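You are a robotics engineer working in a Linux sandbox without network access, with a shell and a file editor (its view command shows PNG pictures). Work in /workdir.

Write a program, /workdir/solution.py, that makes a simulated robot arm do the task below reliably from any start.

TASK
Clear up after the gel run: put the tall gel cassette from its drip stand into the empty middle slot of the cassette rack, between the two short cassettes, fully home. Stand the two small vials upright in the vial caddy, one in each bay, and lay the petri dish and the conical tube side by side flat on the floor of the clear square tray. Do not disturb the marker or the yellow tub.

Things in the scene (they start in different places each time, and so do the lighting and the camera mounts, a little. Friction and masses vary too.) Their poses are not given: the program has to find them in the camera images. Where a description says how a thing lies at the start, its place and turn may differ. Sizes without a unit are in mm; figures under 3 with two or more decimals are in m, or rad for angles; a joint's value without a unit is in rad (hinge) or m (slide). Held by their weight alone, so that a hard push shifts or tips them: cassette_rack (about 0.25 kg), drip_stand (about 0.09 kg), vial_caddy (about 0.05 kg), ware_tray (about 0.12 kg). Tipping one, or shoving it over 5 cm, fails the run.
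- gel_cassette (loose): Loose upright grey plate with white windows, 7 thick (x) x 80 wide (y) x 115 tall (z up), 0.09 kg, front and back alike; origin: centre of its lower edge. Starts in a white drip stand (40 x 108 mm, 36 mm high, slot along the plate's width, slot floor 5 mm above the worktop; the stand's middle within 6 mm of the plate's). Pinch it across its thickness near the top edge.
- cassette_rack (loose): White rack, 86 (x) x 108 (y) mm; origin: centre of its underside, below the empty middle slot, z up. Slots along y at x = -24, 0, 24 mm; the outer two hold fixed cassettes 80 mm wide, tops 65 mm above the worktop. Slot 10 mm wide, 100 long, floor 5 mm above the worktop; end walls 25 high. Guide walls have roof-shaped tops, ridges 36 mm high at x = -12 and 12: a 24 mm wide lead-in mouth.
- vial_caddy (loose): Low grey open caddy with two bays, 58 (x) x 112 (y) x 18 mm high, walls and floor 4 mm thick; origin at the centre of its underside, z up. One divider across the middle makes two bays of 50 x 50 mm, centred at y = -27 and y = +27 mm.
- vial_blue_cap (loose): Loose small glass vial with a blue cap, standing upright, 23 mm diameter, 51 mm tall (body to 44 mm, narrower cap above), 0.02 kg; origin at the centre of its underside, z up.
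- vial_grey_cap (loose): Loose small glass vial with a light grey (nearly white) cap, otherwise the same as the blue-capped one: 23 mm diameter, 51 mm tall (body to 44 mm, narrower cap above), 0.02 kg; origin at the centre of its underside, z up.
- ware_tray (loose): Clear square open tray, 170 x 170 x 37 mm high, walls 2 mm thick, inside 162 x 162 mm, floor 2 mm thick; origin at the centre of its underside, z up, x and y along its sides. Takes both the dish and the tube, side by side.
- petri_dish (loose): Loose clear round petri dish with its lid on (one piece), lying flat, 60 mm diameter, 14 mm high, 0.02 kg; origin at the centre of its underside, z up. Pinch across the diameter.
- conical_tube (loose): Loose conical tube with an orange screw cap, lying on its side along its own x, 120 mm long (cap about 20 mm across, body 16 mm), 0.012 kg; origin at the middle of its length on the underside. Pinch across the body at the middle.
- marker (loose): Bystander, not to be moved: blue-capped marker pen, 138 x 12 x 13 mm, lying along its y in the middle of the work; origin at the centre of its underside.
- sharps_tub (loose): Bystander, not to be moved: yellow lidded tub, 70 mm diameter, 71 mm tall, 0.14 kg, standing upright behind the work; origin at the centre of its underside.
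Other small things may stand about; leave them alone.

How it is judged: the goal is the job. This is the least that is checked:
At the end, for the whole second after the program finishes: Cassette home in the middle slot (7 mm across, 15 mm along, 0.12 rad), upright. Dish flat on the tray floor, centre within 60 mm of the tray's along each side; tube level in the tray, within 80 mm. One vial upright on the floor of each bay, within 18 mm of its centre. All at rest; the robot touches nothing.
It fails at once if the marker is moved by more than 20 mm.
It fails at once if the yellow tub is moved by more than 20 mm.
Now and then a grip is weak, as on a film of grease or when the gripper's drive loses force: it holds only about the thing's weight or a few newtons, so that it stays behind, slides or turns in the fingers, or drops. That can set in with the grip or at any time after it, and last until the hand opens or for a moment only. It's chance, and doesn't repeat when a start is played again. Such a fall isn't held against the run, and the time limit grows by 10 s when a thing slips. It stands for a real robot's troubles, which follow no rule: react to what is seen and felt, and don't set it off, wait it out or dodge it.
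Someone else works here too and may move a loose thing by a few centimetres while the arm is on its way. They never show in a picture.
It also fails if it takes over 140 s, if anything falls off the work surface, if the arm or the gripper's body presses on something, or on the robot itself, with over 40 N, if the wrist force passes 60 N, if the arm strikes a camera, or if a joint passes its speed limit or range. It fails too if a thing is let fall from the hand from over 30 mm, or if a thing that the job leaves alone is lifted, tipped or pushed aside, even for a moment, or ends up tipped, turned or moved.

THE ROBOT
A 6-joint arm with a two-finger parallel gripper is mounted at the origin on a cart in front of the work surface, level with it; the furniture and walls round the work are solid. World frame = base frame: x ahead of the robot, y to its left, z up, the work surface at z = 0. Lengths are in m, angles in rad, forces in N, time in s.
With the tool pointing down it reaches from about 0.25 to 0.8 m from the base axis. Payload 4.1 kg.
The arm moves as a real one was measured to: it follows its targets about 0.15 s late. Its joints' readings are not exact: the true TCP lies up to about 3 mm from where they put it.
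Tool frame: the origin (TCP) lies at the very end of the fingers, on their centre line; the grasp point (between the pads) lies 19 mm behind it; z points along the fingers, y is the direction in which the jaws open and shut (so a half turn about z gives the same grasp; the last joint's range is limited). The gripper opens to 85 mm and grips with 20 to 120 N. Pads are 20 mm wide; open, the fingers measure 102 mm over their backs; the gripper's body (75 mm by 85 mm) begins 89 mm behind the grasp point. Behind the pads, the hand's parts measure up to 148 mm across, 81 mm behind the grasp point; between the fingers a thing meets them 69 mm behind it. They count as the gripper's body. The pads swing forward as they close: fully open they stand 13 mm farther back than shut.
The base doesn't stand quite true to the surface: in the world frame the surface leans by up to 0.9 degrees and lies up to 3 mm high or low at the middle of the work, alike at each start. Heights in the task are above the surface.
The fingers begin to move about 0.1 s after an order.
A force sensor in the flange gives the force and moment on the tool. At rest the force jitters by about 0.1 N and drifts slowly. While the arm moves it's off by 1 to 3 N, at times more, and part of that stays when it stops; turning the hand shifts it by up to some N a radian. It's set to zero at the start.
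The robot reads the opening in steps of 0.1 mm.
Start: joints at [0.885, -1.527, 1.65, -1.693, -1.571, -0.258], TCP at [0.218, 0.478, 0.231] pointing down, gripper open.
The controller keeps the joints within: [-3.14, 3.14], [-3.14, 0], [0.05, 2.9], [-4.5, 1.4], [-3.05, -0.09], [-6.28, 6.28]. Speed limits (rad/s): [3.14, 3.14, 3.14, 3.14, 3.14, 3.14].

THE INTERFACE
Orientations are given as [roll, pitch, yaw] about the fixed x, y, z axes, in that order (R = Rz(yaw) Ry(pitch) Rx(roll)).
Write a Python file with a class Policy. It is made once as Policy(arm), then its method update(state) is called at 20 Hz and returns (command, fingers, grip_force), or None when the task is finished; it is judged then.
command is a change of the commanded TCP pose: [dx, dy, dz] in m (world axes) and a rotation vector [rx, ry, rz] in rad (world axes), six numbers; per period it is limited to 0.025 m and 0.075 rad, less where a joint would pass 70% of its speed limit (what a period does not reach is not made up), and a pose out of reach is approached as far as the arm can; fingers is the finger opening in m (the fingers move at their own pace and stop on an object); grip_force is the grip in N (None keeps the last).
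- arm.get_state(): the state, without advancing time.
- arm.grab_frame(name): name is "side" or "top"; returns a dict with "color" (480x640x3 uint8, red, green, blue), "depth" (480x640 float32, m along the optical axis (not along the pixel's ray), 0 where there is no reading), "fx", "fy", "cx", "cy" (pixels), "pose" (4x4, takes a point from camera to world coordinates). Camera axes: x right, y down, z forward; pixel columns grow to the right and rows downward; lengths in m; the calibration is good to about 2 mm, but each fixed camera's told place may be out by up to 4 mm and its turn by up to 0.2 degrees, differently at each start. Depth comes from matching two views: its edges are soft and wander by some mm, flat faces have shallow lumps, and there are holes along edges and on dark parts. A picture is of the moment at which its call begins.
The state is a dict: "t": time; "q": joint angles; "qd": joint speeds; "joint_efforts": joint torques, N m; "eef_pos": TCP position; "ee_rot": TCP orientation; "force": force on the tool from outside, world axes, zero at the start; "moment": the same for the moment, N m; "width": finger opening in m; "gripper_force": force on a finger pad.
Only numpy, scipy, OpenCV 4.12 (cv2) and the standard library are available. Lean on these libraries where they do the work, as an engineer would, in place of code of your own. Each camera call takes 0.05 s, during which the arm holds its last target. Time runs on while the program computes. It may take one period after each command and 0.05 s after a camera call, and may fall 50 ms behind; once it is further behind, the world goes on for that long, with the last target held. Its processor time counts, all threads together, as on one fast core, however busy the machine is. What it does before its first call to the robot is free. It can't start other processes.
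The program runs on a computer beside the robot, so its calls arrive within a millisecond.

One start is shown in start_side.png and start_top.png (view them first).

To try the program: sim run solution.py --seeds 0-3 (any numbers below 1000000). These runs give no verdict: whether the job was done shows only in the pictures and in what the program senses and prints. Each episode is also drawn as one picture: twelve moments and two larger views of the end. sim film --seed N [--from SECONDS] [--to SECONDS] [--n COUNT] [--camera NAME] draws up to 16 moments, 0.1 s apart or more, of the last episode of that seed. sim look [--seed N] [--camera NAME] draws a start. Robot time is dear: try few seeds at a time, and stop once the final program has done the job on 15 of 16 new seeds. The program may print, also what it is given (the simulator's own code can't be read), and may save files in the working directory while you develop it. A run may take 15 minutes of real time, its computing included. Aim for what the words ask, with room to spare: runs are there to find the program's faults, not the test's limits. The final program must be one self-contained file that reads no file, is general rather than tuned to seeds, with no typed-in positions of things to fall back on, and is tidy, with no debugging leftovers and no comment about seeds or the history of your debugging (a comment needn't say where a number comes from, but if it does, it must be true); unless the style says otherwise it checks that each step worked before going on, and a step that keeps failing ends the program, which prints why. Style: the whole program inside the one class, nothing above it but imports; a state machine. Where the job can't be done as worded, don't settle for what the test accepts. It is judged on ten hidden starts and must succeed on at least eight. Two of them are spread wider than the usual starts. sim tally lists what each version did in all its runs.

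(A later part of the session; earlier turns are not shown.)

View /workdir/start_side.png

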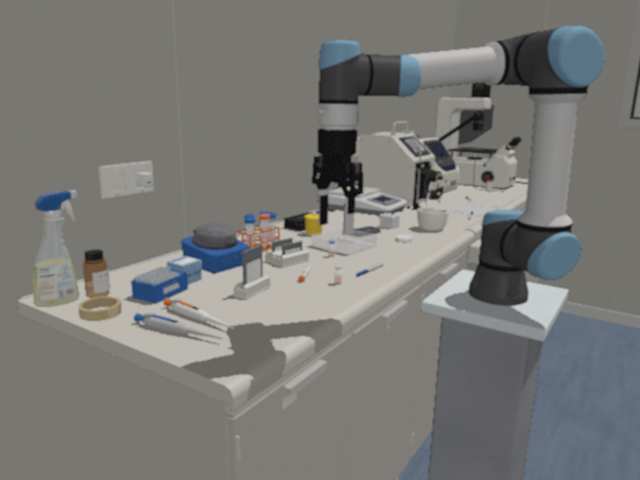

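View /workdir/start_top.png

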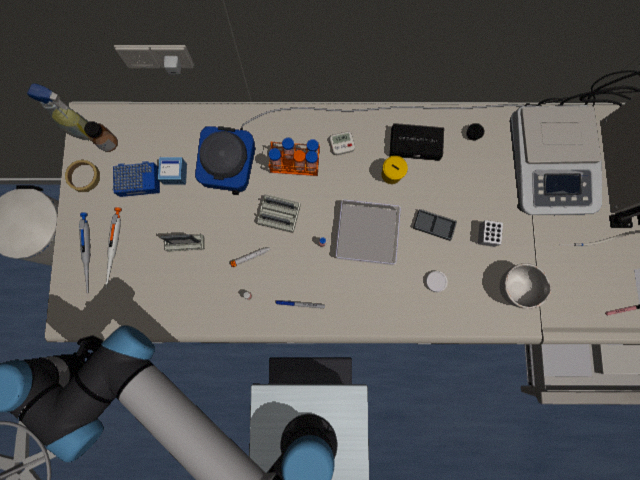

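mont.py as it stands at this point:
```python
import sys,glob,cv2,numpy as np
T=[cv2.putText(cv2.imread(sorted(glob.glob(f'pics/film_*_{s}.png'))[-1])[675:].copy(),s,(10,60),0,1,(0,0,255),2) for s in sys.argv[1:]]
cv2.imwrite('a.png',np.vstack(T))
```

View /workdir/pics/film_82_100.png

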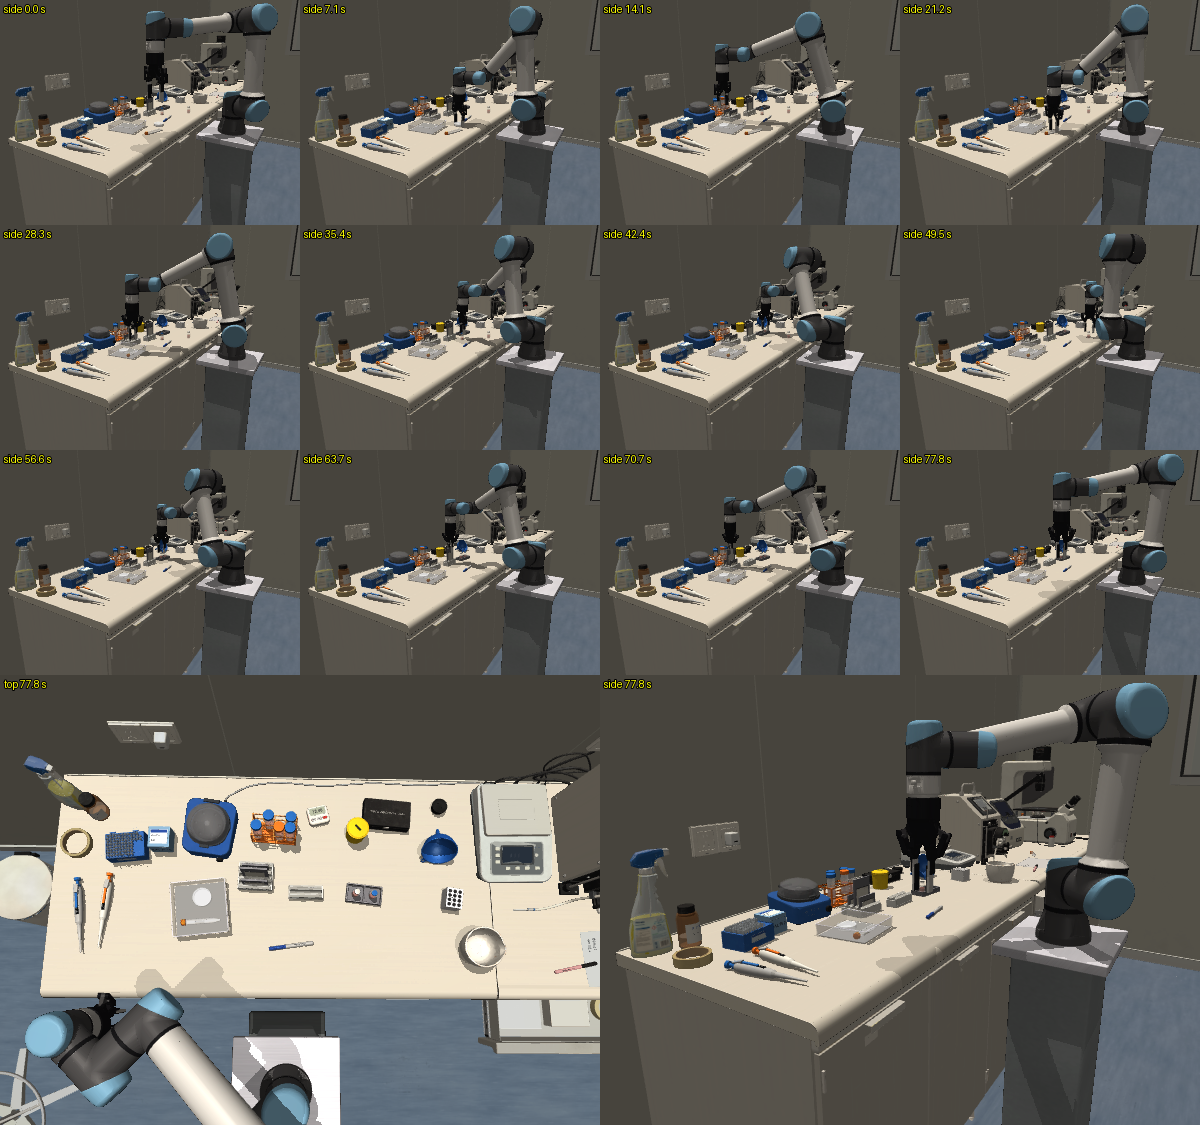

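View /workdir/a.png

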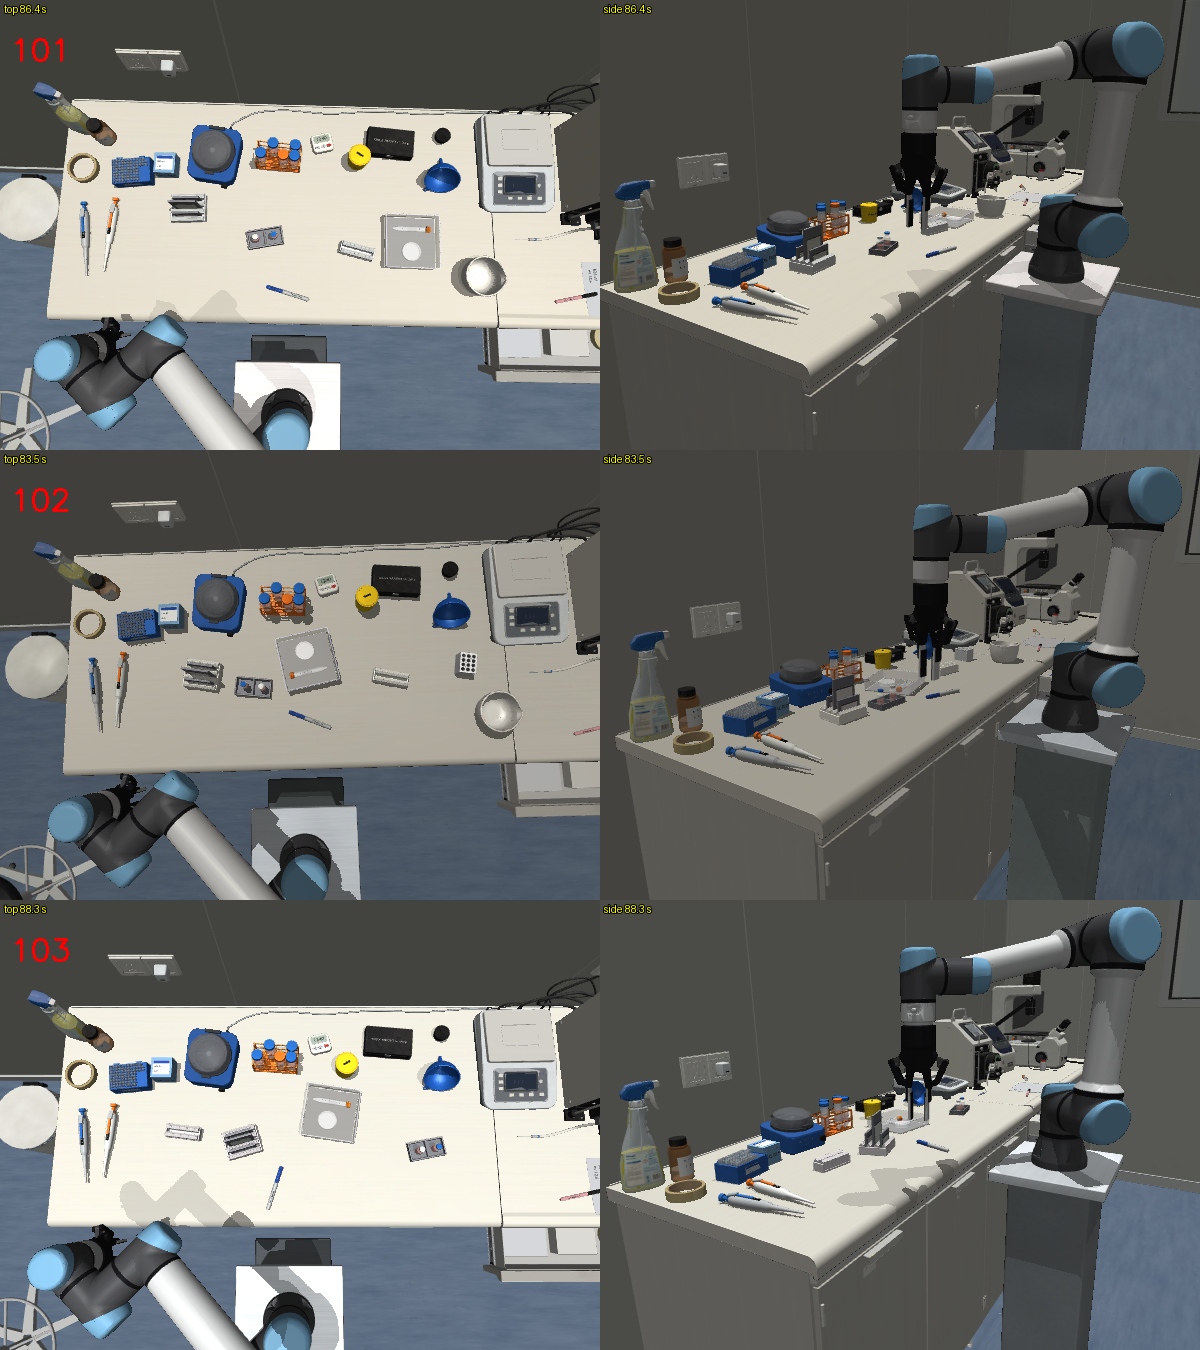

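```bash
cd /workdir && sim run solution.py --seeds 104-107 && python3 mont.py 104 105 106 107
```

View /workdir/a.png

```text
seed 104: ran (82.25 s, 2.95 s of it while the program computed)
  peaks (forces smoothed over 0.04 s; joint_speed as a share of its limit): {'wrist_N': 16.57, 'joint_speed': 0.31}
  printed:
      17.6 s  dish: in place
      32.4 s  tube: in place
      47.6 s  blue vial: in place
      61.2 s  grey vial: in place
      81.0 s  done: everything is in place
seed 105: ran (86.51 s, 2.81 s of it while the program computed)
  peaks (forces smoothed over 0.04 s; joint_speed as a share of its limit): {'wrist_N': 24.93, 'joint_speed': 0.52}; upsets: ['cassette_rack was moved 29 mm at 70.7 s']
  printed:
      16.6 s  dish: in place
      35.0 s  tube: in place
      47.9 s  blue vial: in place
      62.4 s  grey vial: in place
      71.5 s  cassette: the rack has been moved
      85.2 s  done: everything is in place
seed 106: ran (85.03 s, 3.13 s of it while the program computed)
  peaks (forces smoothed over 0.04 s; joint_speed as a share of its limit): {'wrist_N': 24.24, 'joint_speed': 0.36}
  printed:
      17.6 s  dish: in place
      36.1 s  tube: in place
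      49.3 s  blue vial: in place
      63.6 s  grey vial: in place
      83.7 s  done: everything is in place
seed 107: ran (88.58 s, 3.28 s of it while the program computed)
  peaks (forces smoothed over 0.04 s; joint_speed as a share of its limit): {'wrist_N': 25.03, 'joint_speed': 0.49}
  printed:
      20.3 s  dish: in place
      37.5 s  tube: in place
      52.4 s  blue vial: in place
      68.0 s  grey vial: in place
      87.3 s  done: everything is in place
seed 104 drawn, picture: /workdir/pics/film_86_104.png
seed 105 drawn, picture: /workdir/pics/film_86_105.png
seed 106 drawn, picture: /workdir/pics/film_86_106.png
seed 107 drawn, picture: /workdir/pics/film_86_107.png
4 run
```

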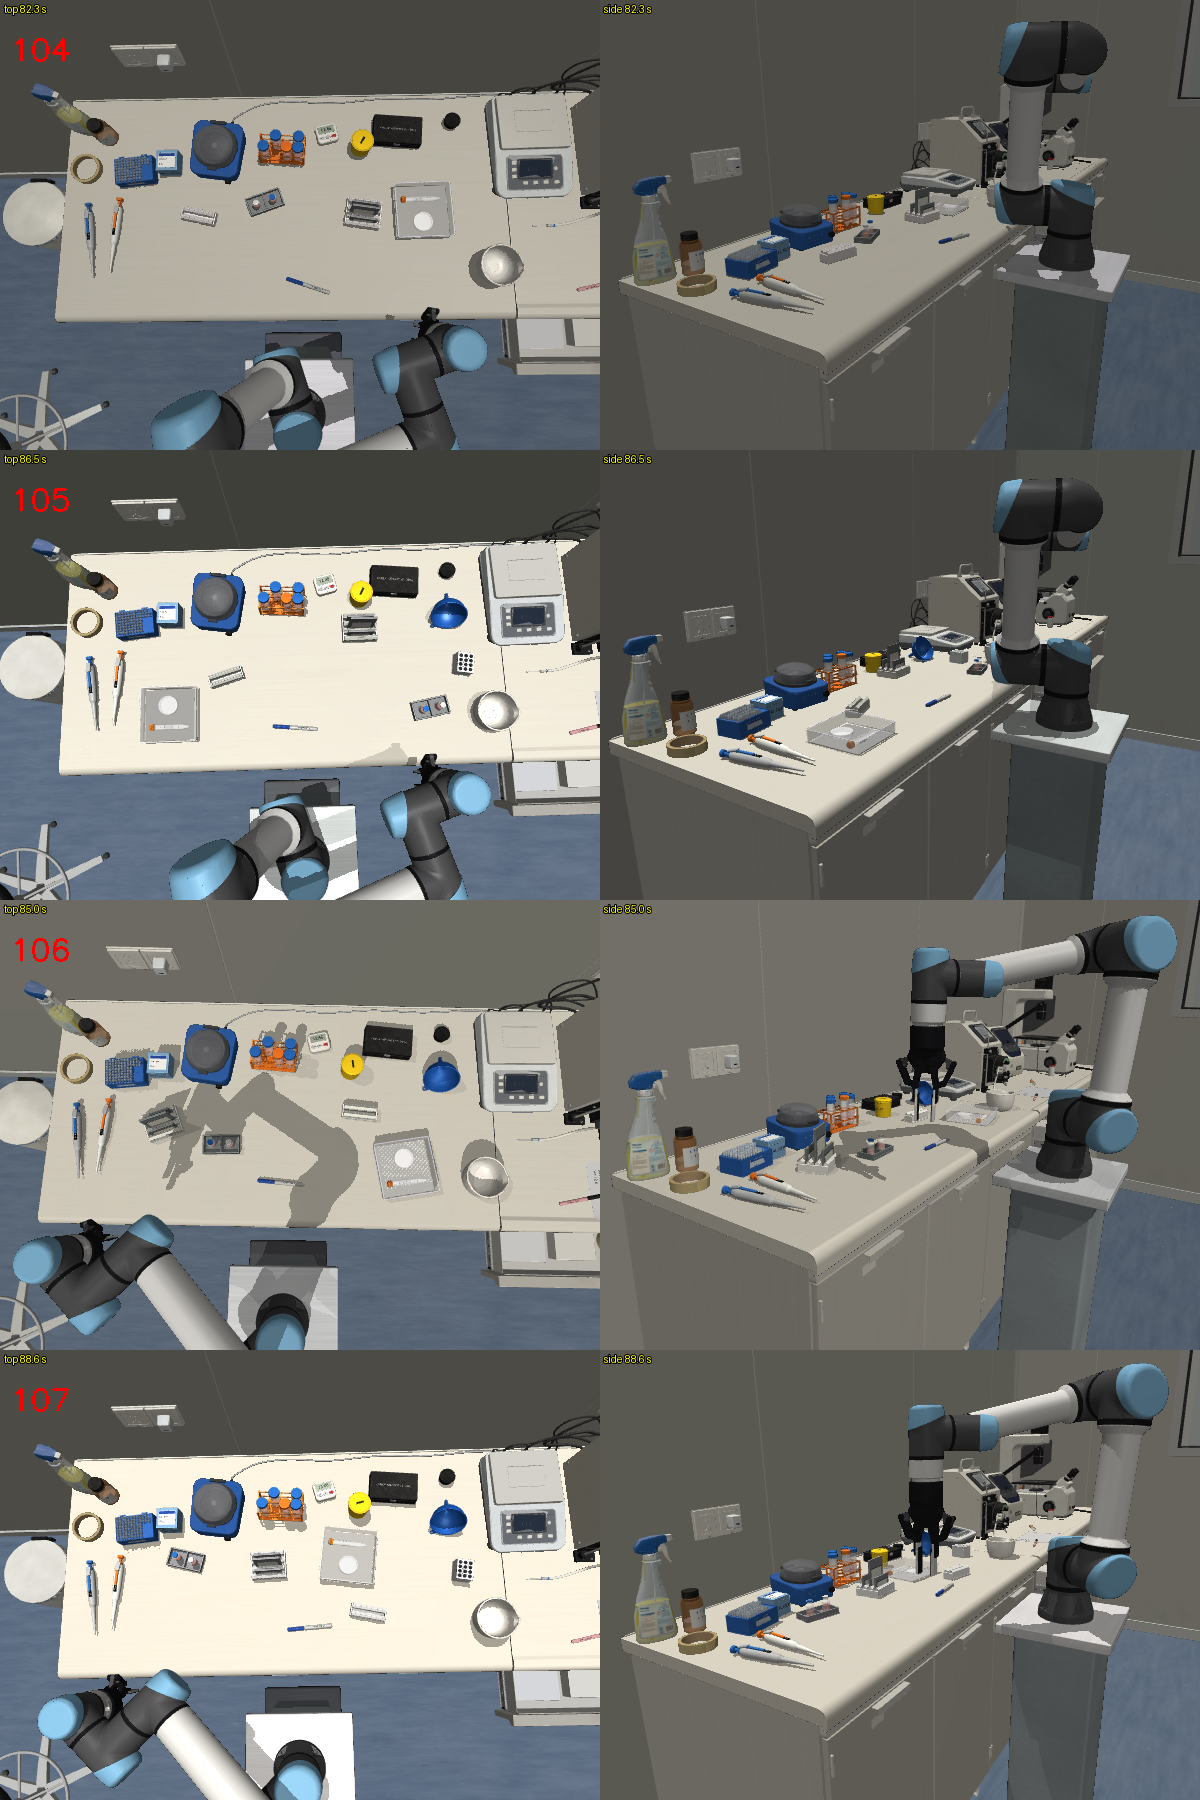

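```bash
cd /workdir && sim run solution.py --seeds 108-111 && python3 mont.py 108 109 110 111
```

View /workdir/a.png

```text
seed 108: ran (84.01 s, 2.11 s of it while the program computed)
  peaks (forces smoothed over 0.04 s; joint_speed as a share of its limit): {'wrist_N': 27.36, 'joint_speed': 0.59}; upsets: ['cassette_rack was moved 27 mm at 3.2 s']
  printed:
      16.6 s  dish: in place
      32.1 s  tube: in place
      45.4 s  blue vial: in place
      63.6 s  grey vial: in place
      82.7 s  done: everything is in place
seed 109: ran (85.7 s, 2.55 s of it while the program computed)
  peaks (forces smoothed over 0.04 s; joint_speed as a share of its limit): {'wrist_N': 34.87, 'joint_speed': 0.48}
  printed:
      17.4 s  dish: in place
      35.1 s  tube: in place
      51.6 s  blue vial: in place
      66.6 s  grey vial: in place
      84.4 s  done: everything is in place
seed 110: ran (83.45 s, 4.3 s of it while the program computed)
  peaks (forces smoothed over 0.04 s; joint_speed as a share of its limit): {'wrist_N': 31.96, 'joint_speed': 0.52}
  printed:
      18.2 s  dish: in place
      33.2 s  tube: in place
      48.2 s  blue vial: in place
      61.5 s  grey vial: in place
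      82.2 s  done: everything is in place
seed 111: ran (81.03 s, 3.57 s of it while the program computed)
  peaks (forces smoothed over 0.04 s; joint_speed as a share of its limit): {'wrist_N': 18.12, 'joint_speed': 0.53}
  printed:
      18.0 s  dish: in place
      32.3 s  tube: in place
      47.6 s  blue vial: in place
      62.5 s  grey vial: in place
      79.7 s  done: everything is in place
seed 108 drawn, picture: /workdir/pics/film_90_108.png
seed 109 drawn, picture: /workdir/pics/film_90_109.png
seed 110 drawn, picture: /workdir/pics/film_90_110.png
seed 111 drawn, picture: /workdir/pics/film_90_111.png
4 run
```

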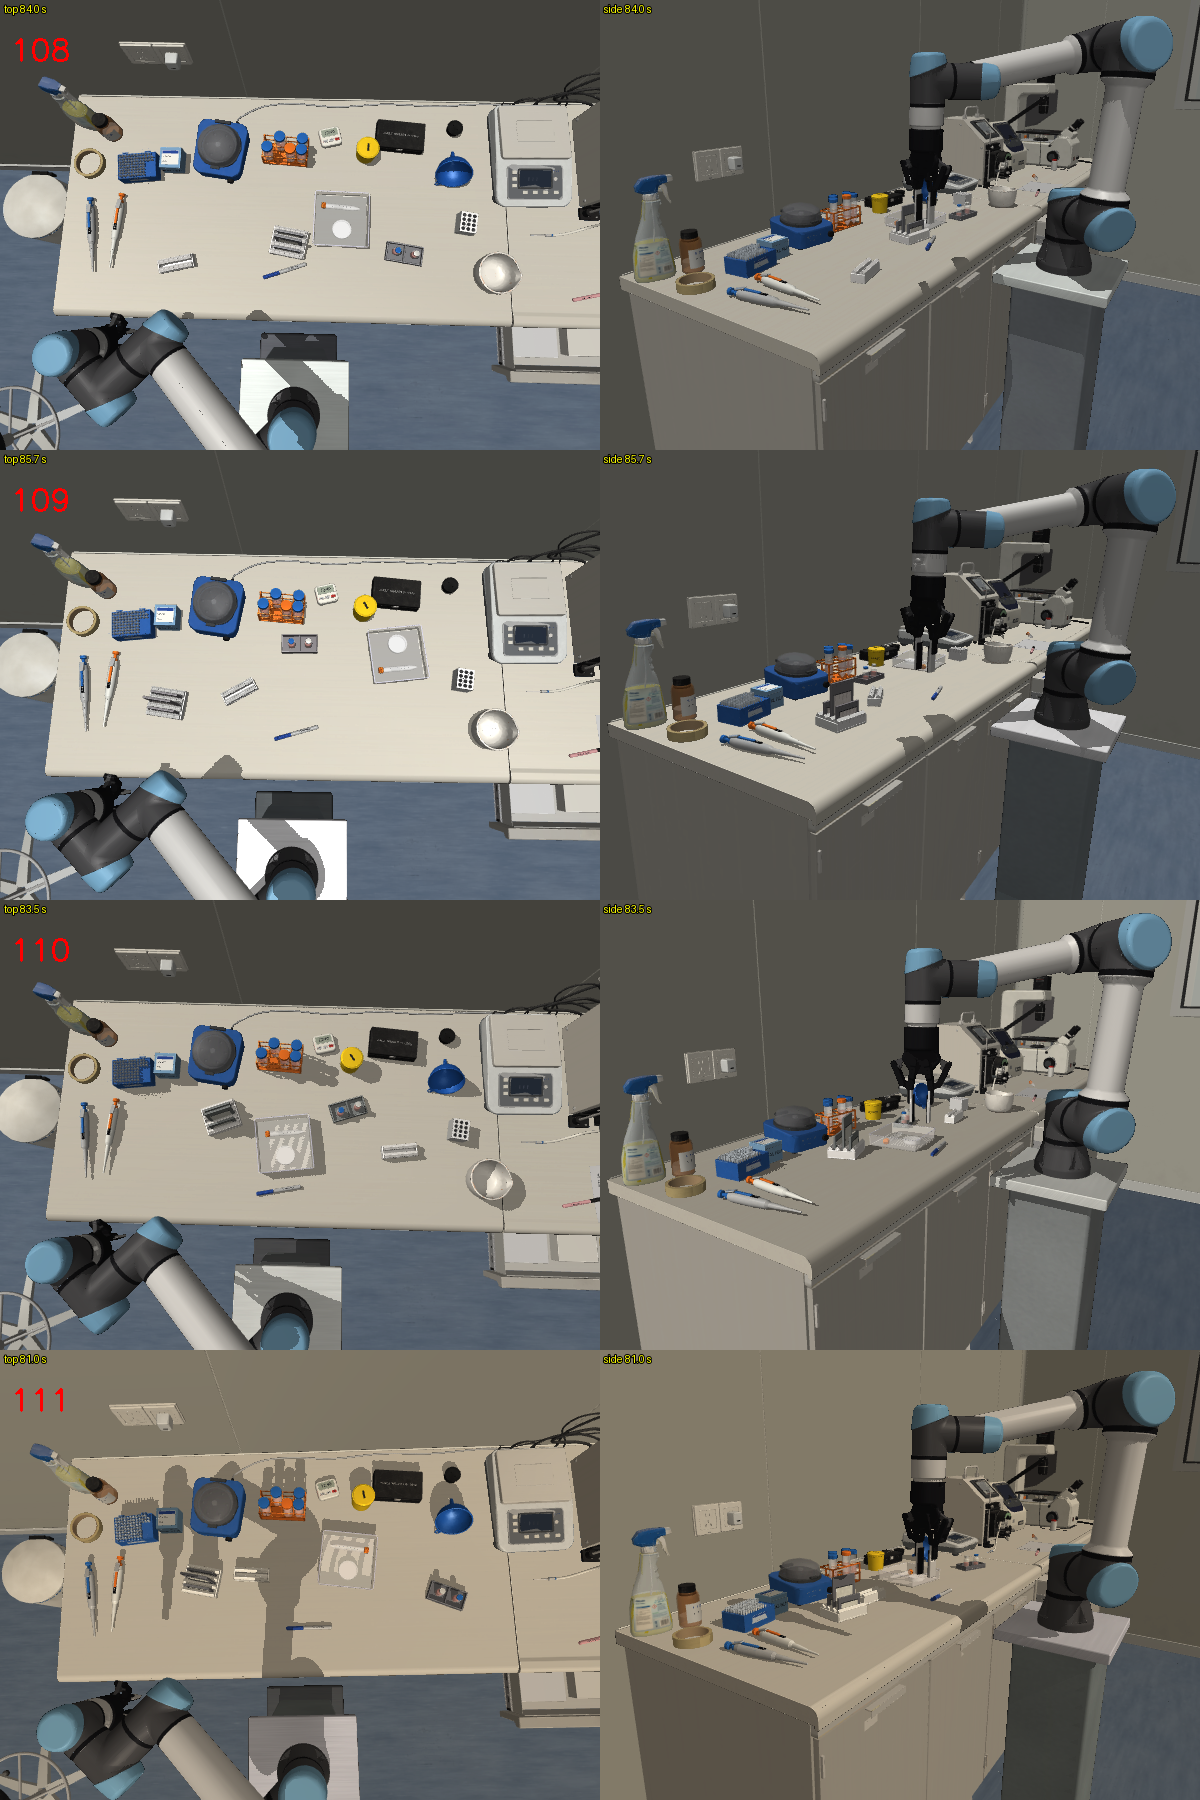

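```bash
cd /workdir && sim run solution.py --seeds 112-115 && python3 mont.py 112 113 114 115; sim tally | tail -3
```

View /workdir/a.png

```text
seed 112: ran (99.62 s, 3.52 s of it while the program computed)
  peaks (forces smoothed over 0.04 s; joint_speed as a share of its limit): {'wrist_N': 29.08, 'joint_speed': 0.54}
  printed:
      10.2 s  dish: slipped out of the fingers
      27.8 s  dish: in place
      43.7 s  tube: in place
      61.4 s  blue vial: in place
      77.9 s  grey vial: in place
      98.3 s  done: everything is in place
seed 113: ran (89.9 s, 2.45 s of it while the program computed)
  peaks (forces smoothed over 0.04 s; joint_speed as a share of its limit): {'wrist_N': 33.5, 'joint_speed': 0.55}
  printed:
      17.1 s  dish: in place
      20.5 s  tube: seems to have been moved
      37.9 s  tube: in place
      55.1 s  blue vial: in place
      70.0 s  grey vial: in place
      88.6 s  done: everything is in place
seed 114: ran (97.66 s, 2.56 s of it while the program computed)
  peaks (forces smoothed over 0.04 s; joint_speed as a share of its limit): {'wrist_N': 21.29, 'joint_speed': 0.51}
  printed:
      17.1 s  dish: in place
      34.2 s  tube: in place
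      47.7 s  blue vial: in place
      61.2 s  grey vial: in place
      79.0 s  cassette: is stopped well short of home
      96.4 s  done: everything is in place
seed 115: ran (82.0 s, 3.35 s of it while the program computed)
  peaks (forces smoothed over 0.04 s; joint_speed as a share of its limit): {'wrist_N': 20.19, 'joint_speed': 0.41}
  printed:
      17.4 s  dish: in place
      32.3 s  tube: in place
      46.9 s  blue vial: in place
      63.0 s  grey vial: in place
      80.7 s  done: everything is in place
seed 112 drawn, picture: /workdir/pics/film_94_112.png
seed 113 drawn, picture: /workdir/pics/film_94_113.png
seed 114 drawn, picture: /workdir/pics/film_94_114.png
seed 115 drawn, picture: /workdir/pics/film_94_115.png
4 run
version 20, try.py: 8 runs, on seeds 25-32; peak wrist force 31 N, highest fall 0 mm, largest shift of a thing to be left alone 6 mm
version 21, try.py: 1 runs, on seeds 33; peak wrist force 10 N, highest fall 42 mm, largest shift of a thing to be left alone 0 mm
version 22, solution.py as it stands: 16 runs, on seeds 100-115; peak wrist force 35 N, highest fall 0 mm, largest shift of a thing to be left alone 4 mm
```

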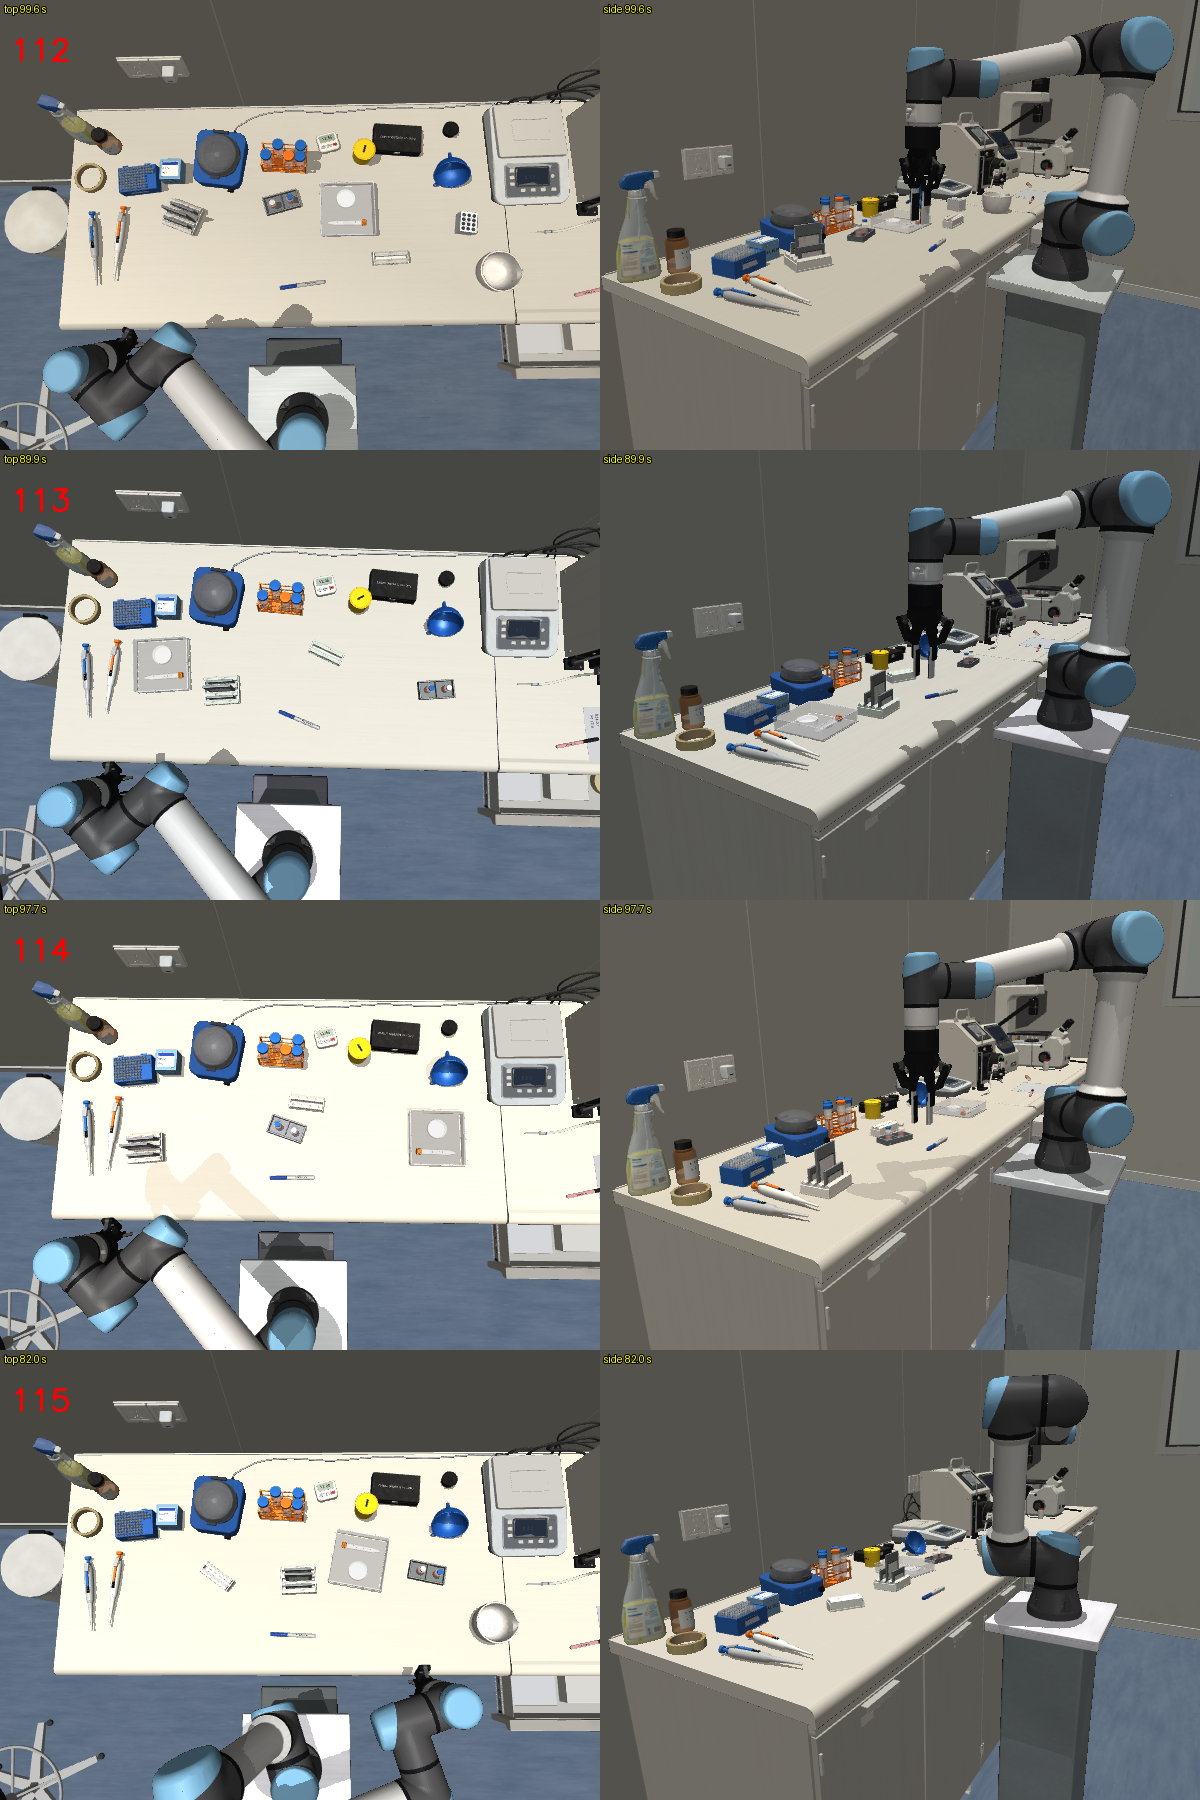

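```bash
cd /workdir && sim film --seed 114 --from 68 --to 97 --n 16 --camera side; ls -t pics | head -2; python3 - <<'E'
import cv2,numpy as np
T=[]
for f,(x,y) in (('pics/film_94_114.png',(826,675+268)),('pics/film_94_113.png',(878,675+245)),('pics/film_94_112.png',(808,675+248))):
    im=cv2.imread(f);T.append(cv2.resize(im[y-40:y+40,x-40:x+40],None,fx=5,fy=5,interpolation=cv2.INTER_CUBIC))
cv2.imwrite('a.png',np.hstack(T))
E
```

View /workdir/a.png

```text
picture: /workdir/pics/part_2_114.png
part_2_114.png
film_94_115.png
```

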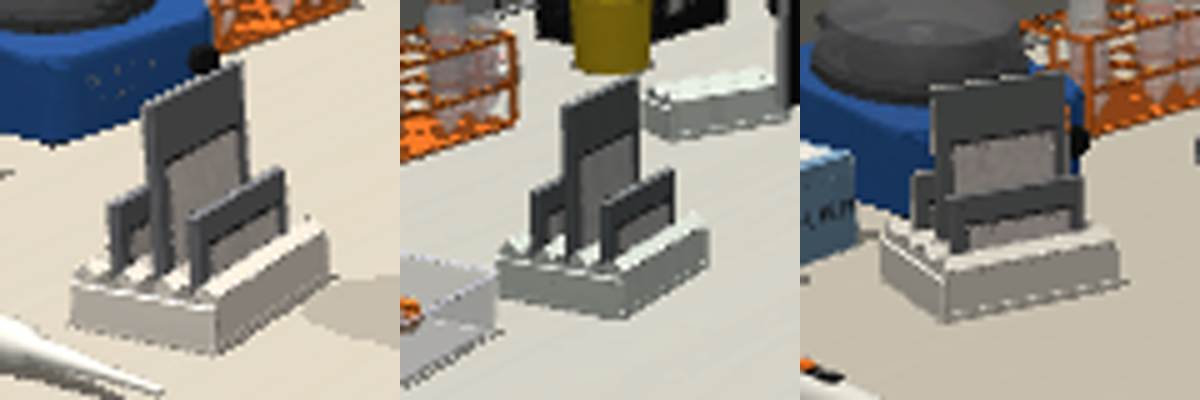

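View /workdir/pics/part_2_114.png

```bash
cd /workdir && grep -n -i -E "seed|debug|open\(|pickle|TODO" solution.py; awk 'length>120' solution.py | wc -l; wc -l solution.py; python3 -c "
import ast;print([type(n).__name__ for n in ast.parse(open('solution.py').read()).body])"; sim tally --help 2>&1 | head -20
```

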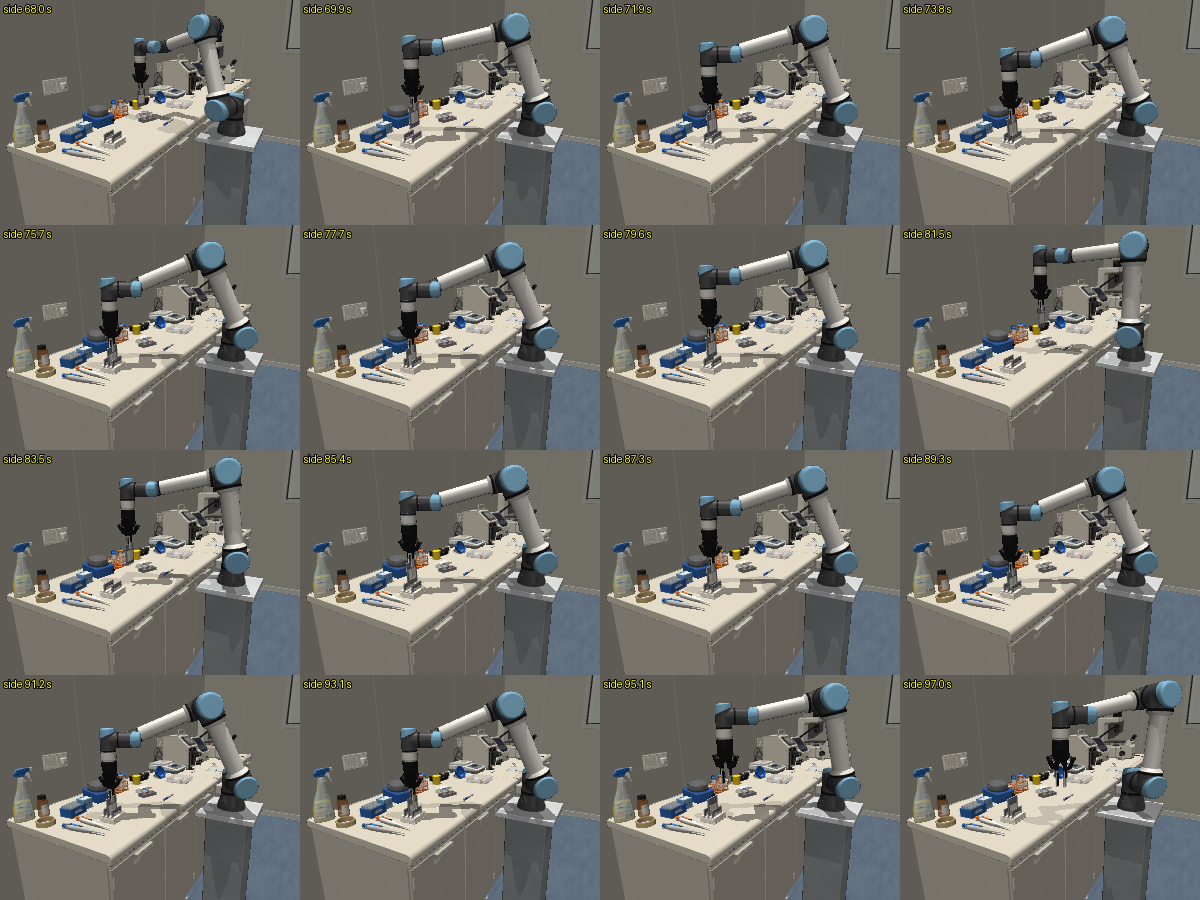

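```text
0
1134 solution.py
['ImportFrom', 'Import', 'Import', 'ImportFrom', 'ImportFrom', 'ImportFrom', 'ClassDef']
usage: sim tally [-h] [program]

positional arguments:
  program

options:
  -h, --help  show this help message and exit
```

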